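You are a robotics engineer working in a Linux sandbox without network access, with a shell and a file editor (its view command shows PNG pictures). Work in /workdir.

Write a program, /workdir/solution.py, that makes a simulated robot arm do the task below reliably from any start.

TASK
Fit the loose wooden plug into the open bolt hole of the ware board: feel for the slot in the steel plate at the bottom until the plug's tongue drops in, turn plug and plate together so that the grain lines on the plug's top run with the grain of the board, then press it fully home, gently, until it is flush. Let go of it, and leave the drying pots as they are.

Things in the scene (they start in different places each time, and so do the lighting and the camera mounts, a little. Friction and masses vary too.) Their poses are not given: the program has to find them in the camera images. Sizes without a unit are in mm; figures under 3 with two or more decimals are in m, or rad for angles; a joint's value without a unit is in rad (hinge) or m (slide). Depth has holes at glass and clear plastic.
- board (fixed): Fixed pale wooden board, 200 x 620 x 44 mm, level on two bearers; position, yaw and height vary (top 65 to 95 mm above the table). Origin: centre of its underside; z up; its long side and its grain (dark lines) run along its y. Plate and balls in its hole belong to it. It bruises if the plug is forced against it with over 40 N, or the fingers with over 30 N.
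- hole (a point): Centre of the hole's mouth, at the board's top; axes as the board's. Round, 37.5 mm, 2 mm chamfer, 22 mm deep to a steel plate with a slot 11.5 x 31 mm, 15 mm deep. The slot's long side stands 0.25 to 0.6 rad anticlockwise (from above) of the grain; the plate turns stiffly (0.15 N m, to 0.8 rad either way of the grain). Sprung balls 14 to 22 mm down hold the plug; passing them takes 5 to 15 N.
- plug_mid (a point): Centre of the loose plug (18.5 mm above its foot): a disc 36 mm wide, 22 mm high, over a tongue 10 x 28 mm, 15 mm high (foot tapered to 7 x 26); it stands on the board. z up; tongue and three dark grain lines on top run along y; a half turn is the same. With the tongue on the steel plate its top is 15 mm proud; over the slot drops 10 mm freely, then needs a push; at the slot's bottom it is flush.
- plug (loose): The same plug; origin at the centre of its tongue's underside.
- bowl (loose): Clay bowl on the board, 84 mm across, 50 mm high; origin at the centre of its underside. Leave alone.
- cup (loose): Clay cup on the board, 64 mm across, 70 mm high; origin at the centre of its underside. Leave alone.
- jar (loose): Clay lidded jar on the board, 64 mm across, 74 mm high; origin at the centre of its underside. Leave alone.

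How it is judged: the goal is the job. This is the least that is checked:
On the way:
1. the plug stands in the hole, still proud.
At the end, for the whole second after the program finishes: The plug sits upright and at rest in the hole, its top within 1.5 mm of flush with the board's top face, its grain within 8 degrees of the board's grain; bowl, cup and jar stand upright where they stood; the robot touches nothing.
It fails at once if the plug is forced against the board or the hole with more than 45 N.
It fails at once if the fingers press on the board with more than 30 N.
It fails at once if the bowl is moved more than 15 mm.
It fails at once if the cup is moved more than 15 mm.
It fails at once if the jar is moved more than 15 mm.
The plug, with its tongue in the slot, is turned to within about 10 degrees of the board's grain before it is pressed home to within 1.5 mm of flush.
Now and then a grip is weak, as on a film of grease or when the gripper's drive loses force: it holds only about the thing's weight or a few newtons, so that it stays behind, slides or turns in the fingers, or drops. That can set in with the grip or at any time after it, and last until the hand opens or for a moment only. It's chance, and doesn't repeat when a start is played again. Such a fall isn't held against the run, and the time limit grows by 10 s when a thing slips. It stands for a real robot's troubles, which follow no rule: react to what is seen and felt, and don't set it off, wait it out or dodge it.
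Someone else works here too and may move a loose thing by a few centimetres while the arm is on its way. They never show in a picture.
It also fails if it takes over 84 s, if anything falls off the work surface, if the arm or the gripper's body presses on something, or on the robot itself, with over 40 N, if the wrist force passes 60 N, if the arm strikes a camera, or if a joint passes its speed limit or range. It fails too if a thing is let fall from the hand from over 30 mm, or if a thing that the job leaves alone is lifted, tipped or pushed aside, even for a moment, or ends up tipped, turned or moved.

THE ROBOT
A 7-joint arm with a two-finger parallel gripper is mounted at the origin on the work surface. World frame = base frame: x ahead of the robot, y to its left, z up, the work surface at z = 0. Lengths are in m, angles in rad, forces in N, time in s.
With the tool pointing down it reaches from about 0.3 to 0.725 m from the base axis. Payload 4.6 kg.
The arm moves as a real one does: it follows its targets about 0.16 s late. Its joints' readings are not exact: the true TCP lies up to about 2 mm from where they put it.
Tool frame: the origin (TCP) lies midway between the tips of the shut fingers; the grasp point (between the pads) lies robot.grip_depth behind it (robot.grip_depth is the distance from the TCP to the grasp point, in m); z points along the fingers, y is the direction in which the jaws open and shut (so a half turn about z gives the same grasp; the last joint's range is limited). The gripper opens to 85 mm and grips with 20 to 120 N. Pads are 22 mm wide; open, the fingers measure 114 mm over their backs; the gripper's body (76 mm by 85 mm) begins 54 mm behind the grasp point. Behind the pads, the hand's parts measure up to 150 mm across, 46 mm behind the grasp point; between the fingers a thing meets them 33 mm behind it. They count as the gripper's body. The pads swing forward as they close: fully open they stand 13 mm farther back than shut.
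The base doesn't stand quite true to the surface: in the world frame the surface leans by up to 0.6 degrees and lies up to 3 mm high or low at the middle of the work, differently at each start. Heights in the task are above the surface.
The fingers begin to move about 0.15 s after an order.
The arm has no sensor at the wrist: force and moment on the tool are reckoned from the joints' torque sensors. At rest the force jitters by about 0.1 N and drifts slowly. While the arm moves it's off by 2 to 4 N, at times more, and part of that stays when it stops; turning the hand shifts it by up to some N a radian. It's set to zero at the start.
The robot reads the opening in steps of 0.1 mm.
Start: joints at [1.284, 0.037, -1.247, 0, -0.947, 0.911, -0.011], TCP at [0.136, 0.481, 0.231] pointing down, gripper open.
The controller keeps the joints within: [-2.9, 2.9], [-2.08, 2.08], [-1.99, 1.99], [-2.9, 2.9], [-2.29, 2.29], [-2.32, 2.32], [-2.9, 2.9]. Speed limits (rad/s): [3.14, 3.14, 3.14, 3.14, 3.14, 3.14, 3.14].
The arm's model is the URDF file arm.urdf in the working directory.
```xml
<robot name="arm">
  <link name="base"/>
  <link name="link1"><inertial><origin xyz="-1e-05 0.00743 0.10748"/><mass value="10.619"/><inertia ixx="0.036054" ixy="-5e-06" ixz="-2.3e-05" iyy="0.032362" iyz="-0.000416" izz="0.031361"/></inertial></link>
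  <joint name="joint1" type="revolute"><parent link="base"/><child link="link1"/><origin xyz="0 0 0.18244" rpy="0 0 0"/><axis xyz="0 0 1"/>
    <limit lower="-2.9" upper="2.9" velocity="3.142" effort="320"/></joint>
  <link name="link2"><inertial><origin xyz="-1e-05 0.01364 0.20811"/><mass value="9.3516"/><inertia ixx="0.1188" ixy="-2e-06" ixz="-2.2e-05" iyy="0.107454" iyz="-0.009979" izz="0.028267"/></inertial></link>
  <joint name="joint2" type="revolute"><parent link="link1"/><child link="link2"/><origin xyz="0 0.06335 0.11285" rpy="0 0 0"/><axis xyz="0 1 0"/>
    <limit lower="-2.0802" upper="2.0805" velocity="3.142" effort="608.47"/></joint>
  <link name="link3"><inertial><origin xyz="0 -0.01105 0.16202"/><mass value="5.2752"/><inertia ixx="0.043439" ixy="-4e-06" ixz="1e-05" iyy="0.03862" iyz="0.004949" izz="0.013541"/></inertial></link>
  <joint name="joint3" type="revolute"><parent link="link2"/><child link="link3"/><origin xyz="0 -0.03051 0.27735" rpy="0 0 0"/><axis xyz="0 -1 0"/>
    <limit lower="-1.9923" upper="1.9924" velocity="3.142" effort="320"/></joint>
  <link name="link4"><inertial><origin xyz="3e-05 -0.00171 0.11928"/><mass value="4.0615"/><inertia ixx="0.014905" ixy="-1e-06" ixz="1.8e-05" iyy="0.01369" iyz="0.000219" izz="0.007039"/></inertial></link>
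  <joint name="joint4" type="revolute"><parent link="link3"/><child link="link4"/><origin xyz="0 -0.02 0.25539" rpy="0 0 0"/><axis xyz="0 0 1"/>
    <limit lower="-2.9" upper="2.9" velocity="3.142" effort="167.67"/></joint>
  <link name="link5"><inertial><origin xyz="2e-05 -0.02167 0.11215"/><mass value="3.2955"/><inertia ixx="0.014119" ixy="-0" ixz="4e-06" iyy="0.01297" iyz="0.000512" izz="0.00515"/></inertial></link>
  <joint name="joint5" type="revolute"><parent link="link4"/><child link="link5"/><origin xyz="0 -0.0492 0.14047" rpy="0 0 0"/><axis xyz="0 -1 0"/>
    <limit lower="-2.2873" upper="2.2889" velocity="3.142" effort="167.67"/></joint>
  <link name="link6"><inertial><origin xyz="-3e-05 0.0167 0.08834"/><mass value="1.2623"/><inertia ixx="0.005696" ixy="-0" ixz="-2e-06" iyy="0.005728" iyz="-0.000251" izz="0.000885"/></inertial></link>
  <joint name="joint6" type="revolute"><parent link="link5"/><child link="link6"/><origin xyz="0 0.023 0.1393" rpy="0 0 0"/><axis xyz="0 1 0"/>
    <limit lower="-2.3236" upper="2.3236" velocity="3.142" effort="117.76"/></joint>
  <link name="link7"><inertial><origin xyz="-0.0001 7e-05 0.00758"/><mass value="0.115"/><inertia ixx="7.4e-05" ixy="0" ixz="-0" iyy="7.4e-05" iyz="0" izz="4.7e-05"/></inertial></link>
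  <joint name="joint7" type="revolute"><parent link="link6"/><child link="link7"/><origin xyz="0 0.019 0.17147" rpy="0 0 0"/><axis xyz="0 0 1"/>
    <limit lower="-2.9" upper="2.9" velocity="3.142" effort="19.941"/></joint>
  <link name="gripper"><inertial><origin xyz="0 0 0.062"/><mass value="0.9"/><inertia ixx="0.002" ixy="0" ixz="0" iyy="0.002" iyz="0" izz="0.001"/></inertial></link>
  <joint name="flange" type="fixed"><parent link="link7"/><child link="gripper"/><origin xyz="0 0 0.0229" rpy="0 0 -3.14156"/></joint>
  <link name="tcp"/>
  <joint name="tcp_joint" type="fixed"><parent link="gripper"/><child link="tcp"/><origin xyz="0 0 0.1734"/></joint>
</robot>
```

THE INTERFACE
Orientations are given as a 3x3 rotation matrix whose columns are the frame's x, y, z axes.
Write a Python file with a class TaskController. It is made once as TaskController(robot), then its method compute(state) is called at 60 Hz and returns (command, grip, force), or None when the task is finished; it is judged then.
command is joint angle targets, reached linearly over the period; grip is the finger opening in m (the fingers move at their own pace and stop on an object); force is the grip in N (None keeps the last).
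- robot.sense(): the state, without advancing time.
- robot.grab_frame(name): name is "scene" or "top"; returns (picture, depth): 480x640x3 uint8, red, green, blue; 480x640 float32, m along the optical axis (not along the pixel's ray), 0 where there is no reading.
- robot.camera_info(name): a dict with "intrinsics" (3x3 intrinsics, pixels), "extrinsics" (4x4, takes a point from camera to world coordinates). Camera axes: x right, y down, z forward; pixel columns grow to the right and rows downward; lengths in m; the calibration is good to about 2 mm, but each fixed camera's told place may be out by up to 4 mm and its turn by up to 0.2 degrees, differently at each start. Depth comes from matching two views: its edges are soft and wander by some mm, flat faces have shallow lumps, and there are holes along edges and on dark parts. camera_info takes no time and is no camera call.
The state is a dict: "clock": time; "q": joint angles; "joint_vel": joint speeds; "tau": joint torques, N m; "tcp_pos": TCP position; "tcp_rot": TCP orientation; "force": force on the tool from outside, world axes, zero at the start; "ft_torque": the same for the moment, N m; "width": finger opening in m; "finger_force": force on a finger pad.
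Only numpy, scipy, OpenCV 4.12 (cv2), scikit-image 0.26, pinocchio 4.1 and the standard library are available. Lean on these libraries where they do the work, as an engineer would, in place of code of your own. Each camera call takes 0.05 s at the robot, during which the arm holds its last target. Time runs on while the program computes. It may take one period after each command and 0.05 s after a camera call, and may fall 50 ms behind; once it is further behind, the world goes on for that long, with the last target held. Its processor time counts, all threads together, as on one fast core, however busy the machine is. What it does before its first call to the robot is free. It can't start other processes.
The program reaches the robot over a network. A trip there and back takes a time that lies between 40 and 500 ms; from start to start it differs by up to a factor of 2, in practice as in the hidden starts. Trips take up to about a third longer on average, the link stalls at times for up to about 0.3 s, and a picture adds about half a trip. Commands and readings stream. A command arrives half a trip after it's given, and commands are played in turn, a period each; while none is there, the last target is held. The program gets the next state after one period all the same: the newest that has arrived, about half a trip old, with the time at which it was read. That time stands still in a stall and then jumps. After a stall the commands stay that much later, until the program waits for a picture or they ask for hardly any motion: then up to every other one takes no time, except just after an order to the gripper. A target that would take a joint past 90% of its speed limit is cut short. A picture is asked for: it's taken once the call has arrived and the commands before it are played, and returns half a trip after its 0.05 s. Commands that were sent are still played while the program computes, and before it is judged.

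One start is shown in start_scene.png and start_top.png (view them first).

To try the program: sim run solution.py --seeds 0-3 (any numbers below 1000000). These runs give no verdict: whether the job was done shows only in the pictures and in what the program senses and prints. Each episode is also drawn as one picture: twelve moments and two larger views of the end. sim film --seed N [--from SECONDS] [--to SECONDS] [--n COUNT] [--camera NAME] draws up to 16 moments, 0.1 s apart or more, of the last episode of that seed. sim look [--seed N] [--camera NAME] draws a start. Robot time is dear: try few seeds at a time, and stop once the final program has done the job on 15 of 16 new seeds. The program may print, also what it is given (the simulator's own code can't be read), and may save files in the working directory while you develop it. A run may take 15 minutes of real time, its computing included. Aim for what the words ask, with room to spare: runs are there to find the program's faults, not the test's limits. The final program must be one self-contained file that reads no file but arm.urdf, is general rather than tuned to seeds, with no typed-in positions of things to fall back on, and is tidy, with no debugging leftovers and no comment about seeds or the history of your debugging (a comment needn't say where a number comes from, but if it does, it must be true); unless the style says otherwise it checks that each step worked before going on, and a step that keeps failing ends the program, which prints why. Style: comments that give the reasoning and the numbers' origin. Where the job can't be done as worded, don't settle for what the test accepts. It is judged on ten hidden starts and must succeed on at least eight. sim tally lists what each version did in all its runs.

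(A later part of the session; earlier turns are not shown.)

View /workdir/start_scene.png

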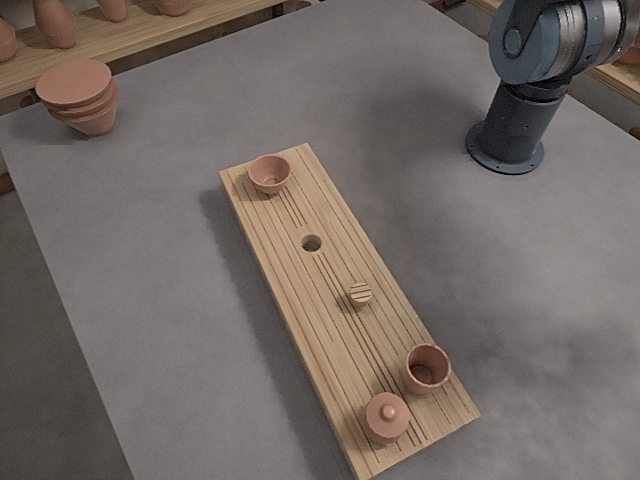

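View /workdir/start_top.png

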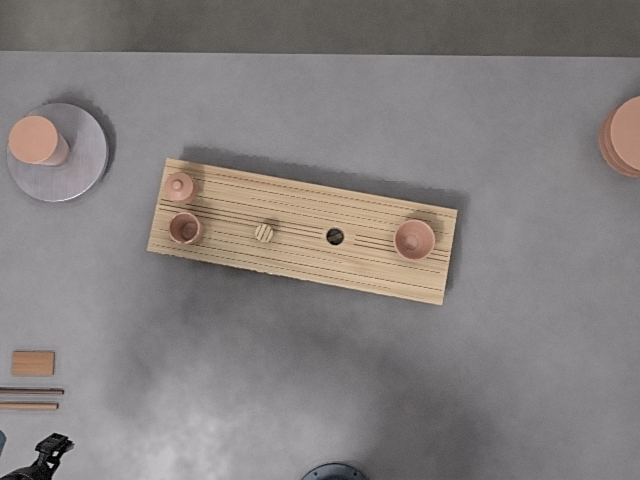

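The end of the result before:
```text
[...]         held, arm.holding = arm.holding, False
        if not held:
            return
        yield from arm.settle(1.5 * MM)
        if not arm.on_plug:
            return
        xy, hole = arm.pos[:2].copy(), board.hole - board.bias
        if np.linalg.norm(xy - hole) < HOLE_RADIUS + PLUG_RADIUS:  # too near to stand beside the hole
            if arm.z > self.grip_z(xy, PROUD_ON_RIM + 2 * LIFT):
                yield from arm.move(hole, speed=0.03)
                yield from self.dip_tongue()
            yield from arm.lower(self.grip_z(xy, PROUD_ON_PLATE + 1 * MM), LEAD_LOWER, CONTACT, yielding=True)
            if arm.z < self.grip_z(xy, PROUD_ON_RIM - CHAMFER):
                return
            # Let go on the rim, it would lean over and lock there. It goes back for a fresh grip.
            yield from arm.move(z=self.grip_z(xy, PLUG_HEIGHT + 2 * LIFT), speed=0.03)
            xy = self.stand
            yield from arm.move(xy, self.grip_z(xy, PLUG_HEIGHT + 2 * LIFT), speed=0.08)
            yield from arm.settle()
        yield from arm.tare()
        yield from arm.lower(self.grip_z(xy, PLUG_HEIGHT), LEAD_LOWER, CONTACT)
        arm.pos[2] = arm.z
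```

View /workdir/pics/film_45_109.png

View /workdir/pics/film_45_111.png

View /workdir/pics/film_49_114.png

```bash
cd /workdir && python3 -c "
import cv2,glob
for f in sorted(glob.glob('pics/film_*_1[01][0-9].png')): print(f, cv2.imread(f).shape)
"; cat out.txt | tail -60
```

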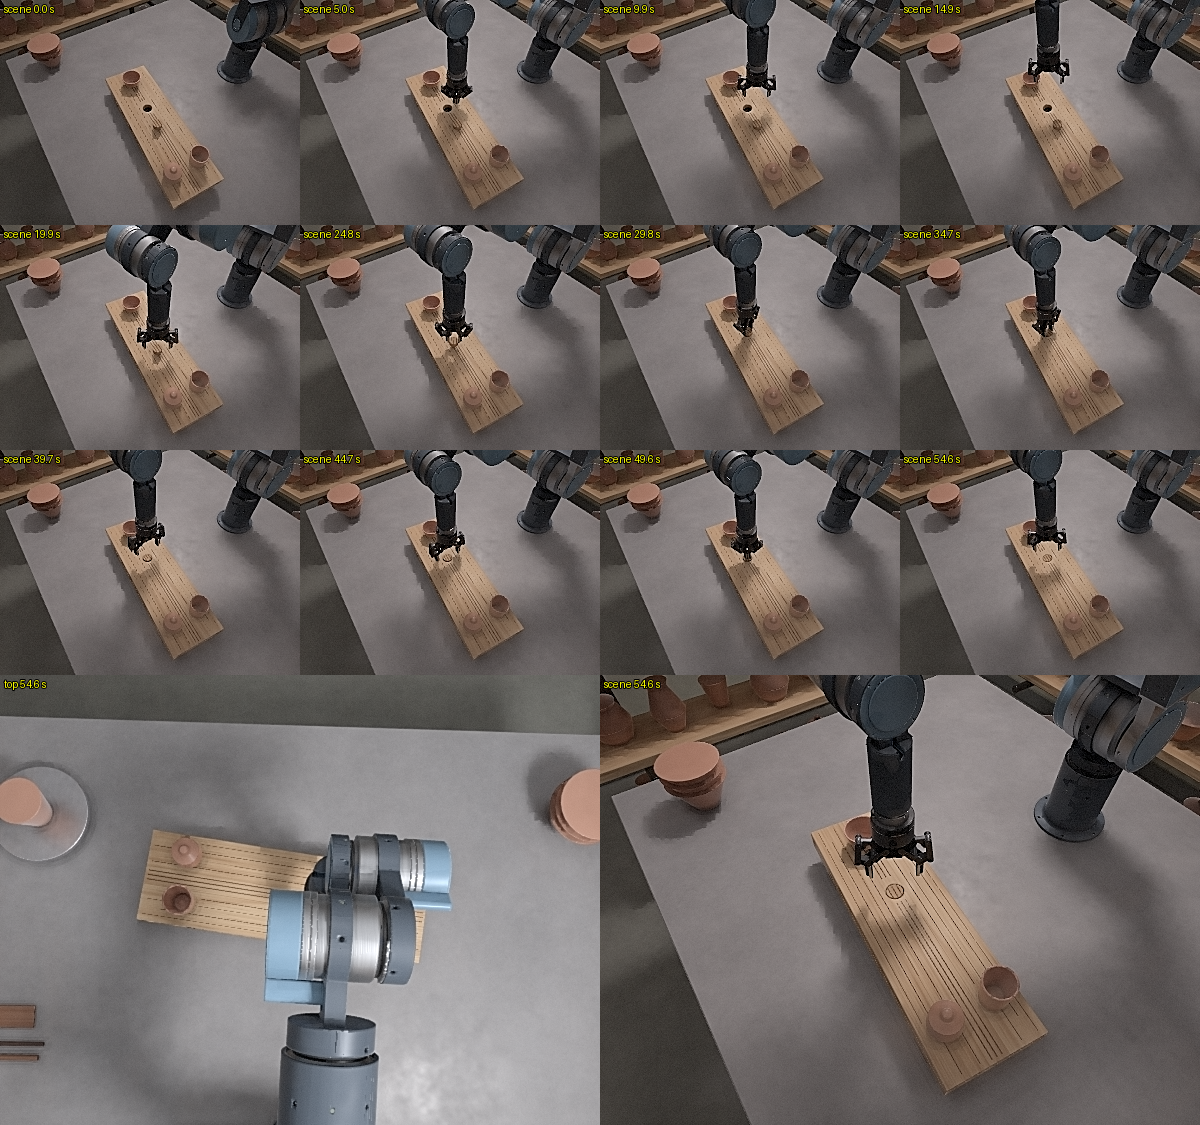

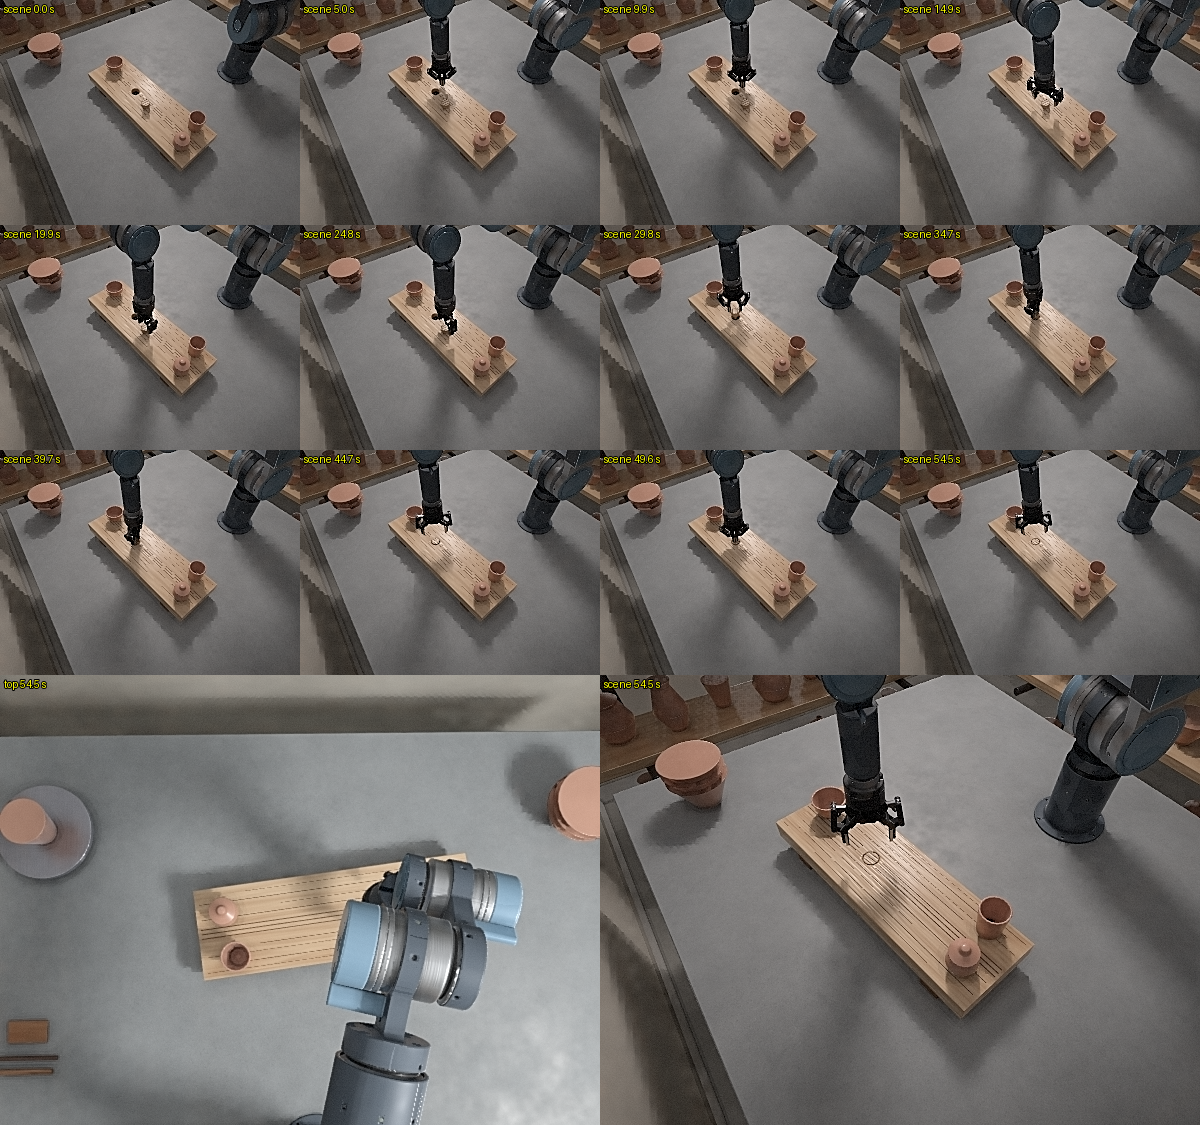

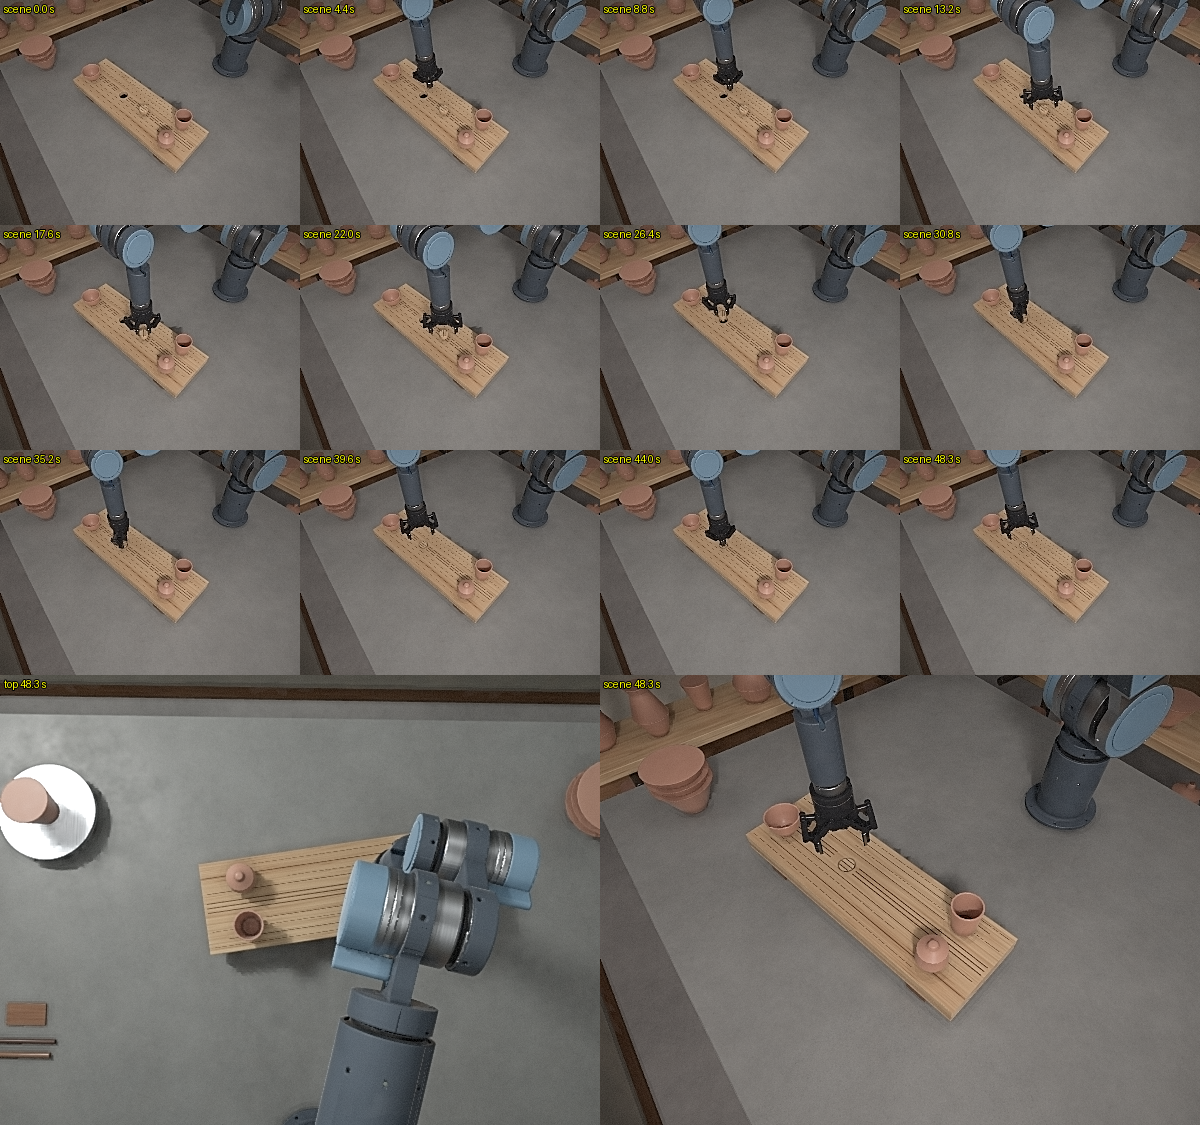

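```text
pics/film_37_100.png (1125, 1200, 3)
pics/film_37_101.png (1125, 1200, 3)
pics/film_37_102.png (1125, 1200, 3)
pics/film_37_103.png (1125, 1200, 3)
pics/film_41_104.png (1125, 1200, 3)
pics/film_41_105.png (1125, 1200, 3)
pics/film_41_106.png (1125, 1200, 3)
pics/film_41_107.png (1125, 1200, 3)
pics/film_45_108.png (1125, 1200, 3)
pics/film_45_109.png (1125, 1200, 3)
pics/film_45_110.png (1125, 1200, 3)
pics/film_45_111.png (1125, 1200, 3)
pics/film_49_112.png (1125, 1200, 3)
pics/film_49_113.png (1125, 1200, 3)
pics/film_49_114.png (1125, 1200, 3)
pics/film_49_115.png (1125, 1200, 3)
881 up 15.767 73.97 [ 0.057 -0.003 -1.676] [ 1.983  0.42  -1.03 ] [ 0.06  -0.384 -0.086] 0.0 0.0
901 up 16.100 74.42 [ 0.039 -0.008 -0.52 ] [ 1.005  1.199 -0.723] [ 0.166 -0.159 -0.07 ] 0.0 0.0
921 up 16.400 74.44 [ 0.023  0.007 -0.062] [ 0.001  0.599 -0.635] [ 0.097 -0.035 -0.025] 0.0 0.0
941 up 16.767 74.44 [ 0.003 -0.001  0.003] [ 0.347  0.679 -0.789] [ 0.121 -0.101 -0.041] 0.0 0.0
961 up 17.633 74.44 [ 0.002  0.052 -0.002] [ 0.399  0.585 -1.086] [ 0.044 -0.09  -0.028] 0.0 0.0
981 up 17.967 74.44 [-0.     0.059 -0.004] [ 2.159 -0.59   0.032] [-0.104 -0.392 -0.068] 0.0 0.0
1001 up 18.300 74.44 [ 0.     0.06  -0.004] [ 4.872 -3.09  -0.052] [-0.515 -0.775 -0.164] 0.0 0.0
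1021 up 18.633 74.44 [ 0.01   0.057 -0.001] [ 4.107 -3.201 -1.861] [-0.612 -0.697 -0.188] 0.0 0.0
1041 up 18.967 74.44 [ 0.01   0.06  -0.003] [ 4.339 -3.834 -1.331] [-0.763 -0.789 -0.21 ] 0.0 0.0
1061 up 19.833 74.44 [ 0.004  0.059 -0.003] [ 4.723 -3.794 -1.403] [-0.736 -0.811 -0.214] 0.0 0.0
1081 up 20.175 74.44 [0.007 0.055 0.002] [ 5.469 -4.91  -0.227] [-0.847 -0.889 -0.282] 0.0 0.0
1101 up 20.508 74.44 [ 0.009  0.063 -0.005] [ 5.331 -7.749 -1.123] [-1.375 -0.901 -0.418] 0.0 0.0
1121 up 20.833 74.44 [ 0.009  0.069 -0.001] [ 4.278 -9.35   0.578] [-1.58  -0.76  -0.449] 0.0 0.0
1141 lat 21.700 74.44 [-0.007  0.063  0.004] [ 3.794 -8.851 -0.529] [-1.512 -0.654 -0.421] 0.0 0.0
1161 lat 22.042 74.44 [-2.103  0.053  0.252] [ 3.784 -8.49  -0.532] [-1.456 -0.64  -0.405] 0.0 0.0
1181 lat 22.375 74.44 [-0.898 -0.154  0.143] [ 4.453 -7.912 -0.343] [-1.376 -0.708 -0.401] 0.0 0.0
1201 lat 22.708 74.44 [-0.068 -0.037  0.022] [ 5.024 -8.652 -0.883] [-1.537 -0.789 -0.447] 0.0 0.0
1221 lat 23.033 74.44 [1.339 0.022 0.014] [ 4.707 -8.622 -0.674] [-1.504 -0.802 -0.455] 0.0 0.0
1241 lat 23.375 74.44 [2.011 0.123 0.244] [ 4.306 -8.425 -0.538] [-1.48  -0.725 -0.44 ] 0.0 0.0
1261 lat 23.700 74.44 [0.172 0.292 0.049] [ 4.462 -9.757 -0.031] [-1.666 -0.74  -0.471] 0.0 0.0
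1281 lat 24.042 74.44 [ 0.026 -0.362  0.005] [ 4.793 -9.657 -1.252] [-1.698 -0.8   -0.479] 0.0 0.0
1301 lat 24.375 74.44 [-0.047 -2.745 -0.001] [  5.279 -10.134  -0.793] [-1.75  -0.905 -0.511] 0.0 0.0
1321 lat 24.708 74.44 [-0.014 -0.364  0.003] [ 3.514 -8.338 -0.196] [-1.41  -0.593 -0.396] 0.0 0.0
1341 lat 25.033 74.44 [-0.013  0.018 -0.007] [ 3.402 -8.186 -0.261] [-1.442 -0.568 -0.392] 0.0 0.0
1361 lat 25.375 74.44 [-0.013  2.455 -0.006] [ 3.427 -8.401 -0.42 ] [-1.44  -0.554 -0.375] 0.0 0.0
1381 lat 25.708 74.44 [-0.182  0.799 -0.002] [ 3.861 -8.966  0.632] [-1.488 -0.734 -0.432] 0.0 0.0
1401 lat 26.042 74.44 [-0.197  0.024 -0.16 ] [ 4.267 -8.763  1.468] [-1.427 -0.778 -0.438] 0.0 0.0
1421 open 26.375 80.18 [-0.033 -0.026 -5.768] [ 4.258 -9.323  0.678] [-1.582 -0.717 -0.445] 0.0 0.0
1441 open 26.708 106.81 [  0.262  -0.06  -25.759] [ 5.237 -7.768 -1.137] [-1.337 -0.867 -0.414] 0.0 0.0
1461 open 26.917 140.95 [  0.335  -0.062 -45.05 ] [ 4.824 -6.783 -1.866] [-1.265 -0.796 -0.327] 0.0 0.0
1481 open 27.367 159.14 [  0.209  -0.054 -35.279] [ 3.992 -3.862 -0.84 ] [-0.68  -0.674 -0.161] 0.0 0.0
1501 open 27.708 160.44 [-0.756 -2.192 -9.799] [ 2.185 -0.823  0.051] [-0.177 -0.433 -0.065] 0.0 0.0
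1521 open 28.042 160.44 [-22.551 -37.147  -0.765] [ 0.859 -0.105 -0.067] [-0.016 -0.148 -0.031] 0.0 0.0
1541 open 28.375 160.44 [-36.82  -59.947   0.193] [ 1.28   0.141 -0.638] [ 0.047 -0.242 -0.058] 45.7 0.0
1561 open 28.708 160.44 [-11.999 -19.664  -0.021] [ 1.521  0.665 -0.302] [ 0.077 -0.259 -0.051] 85.0 0.0
1581 open 29.042 160.44 [-0.828 -1.38  -0.007] [ 0.717 -0.316 -1.322] [-0.132 -0.159  0.003] 85.0 0.0
1601 open 29.908 156.23 [-0.006 -0.036  4.194] [ 0.627 -0.553 -1.272] [-0.15  -0.139  0.   ] 85.0 0.0
1621 open 30.150 136.72 [ 0.21  -0.031 21.848] [1.075 0.157 0.312] [ 0.061 -0.211 -0.05 ] 85.0 0.0
1641 open 30.575 111.71 [ 0.18  -0.016 34.168] [ 0.954 -0.682  0.151] [-0.079 -0.176 -0.008] 85.0 0.0
1661 open 30.900 98.39 [-0.015 -0.028 24.77 ] [0.738 0.071 0.201] [ 0.018 -0.121 -0.02 ] 85.0 0.0
1681 open 31.233 97.44 [-0.035 -0.031  5.764] [ 1.431 -0.152 -1.458] [-0.126 -0.246 -0.021] 85.0 0.0
1701 open 31.567 97.44 [ 0.039 -0.022  0.292] [0.43  0.015 0.095] [ 0.019 -0.076 -0.02 ] 85.0 0.0
1721 close 32.442 97.44 [-0.009  0.025 -0.011] [ 0.793 -0.169  0.113] [-0.011 -0.132 -0.019] 84.5 0.0
1741 close 32.775 97.44 [0.002 0.027 0.001] [ 0.848 -0.264  0.586] [-0.047 -0.114 -0.017] 36.9 0.0
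1761 close 33.108 97.44 [0.16  0.127 0.178] [-3.539  0.215 17.89 ] [0.1   0.76  0.011] 33.8 38.1
1781 close 33.433 97.44 [0.166 0.128 0.179] [-3.014  0.114 17.989] [0.096 0.731 0.014] 33.8 38.1
1801 close 34.308 97.85 [ 0.165  0.129 -0.234] [-3.394  0.264 17.85 ] [0.085 0.738 0.019] 33.8 38.1
1821 close 34.633 101.22 [ 0.178  0.139 -3.512] [-3.02   0.528 10.139] [ 0.154  0.68  -0.005] 33.8 38.8
1841 close 34.975 101.44 [ 0.091  0.127 -0.991] [ 1.307  0.134 -1.169] [ 0.009 -0.258 -0.054] 33.7 39.7
1861 close 35.850 101.43 [0.011 0.113 0.006] [ 0.792 -0.361 -1.598] [-0.084 -0.17  -0.02 ] 33.7 39.8
1881 close 36.183 99.59 [-0.009  0.119  1.824] [ 0.879 -0.437 -1.462] [-0.091 -0.194 -0.012] 33.7 39.8
1901 close 36.517 97.48 [-0.033  0.126  2.856] [ 0.805  0.272 -1.313] [ 0.047 -0.139 -0.043] 33.7 39.8
1921 close 36.850 97.44 [-0.101  0.125  0.375] [-0.327  0.313  2.855] [ 0.072  0.079 -0.021] 33.7 40.0
1941 release 37.175 97.44 [0.033 0.118 0.345] [-1.098  0.376  5.663] [ 0.103  0.273 -0.02 ] 33.7 40.3
1961 release 37.517 97.44 [-0.057  0.068 -0.2  ] [ 1.542 -0.383  0.443] [-0.062 -0.26  -0.034] 59.6 0.0
1981 release 37.850 97.44 [-0.064  0.049 -0.211] [ 1.516 -0.605  0.534] [-0.076 -0.246 -0.035] 60.0 0.0
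2001 release 38.183 99.41 [-0.063  0.048 -2.181] [ 1.521 -0.539  0.267] [-0.084 -0.247 -0.029] 60.0 0.0
2021 release 38.517 120.28 [ -0.032   0.051 -21.023] [ 0.97   0.501 -0.166] [ 0.106 -0.181 -0.057] 60.0 0.0
2041 release 38.842 139.29 [  0.201   0.04  -18.511] [ 0.129 -0.867 -0.908] [-0.186 -0.074  0.026] 60.0 0.0
2061 release 39.183 140.44 [ 0.127  0.057 -1.685] [ 0.347  0.59  -0.568] [ 0.081 -0.113 -0.041] 60.0 0.0
```

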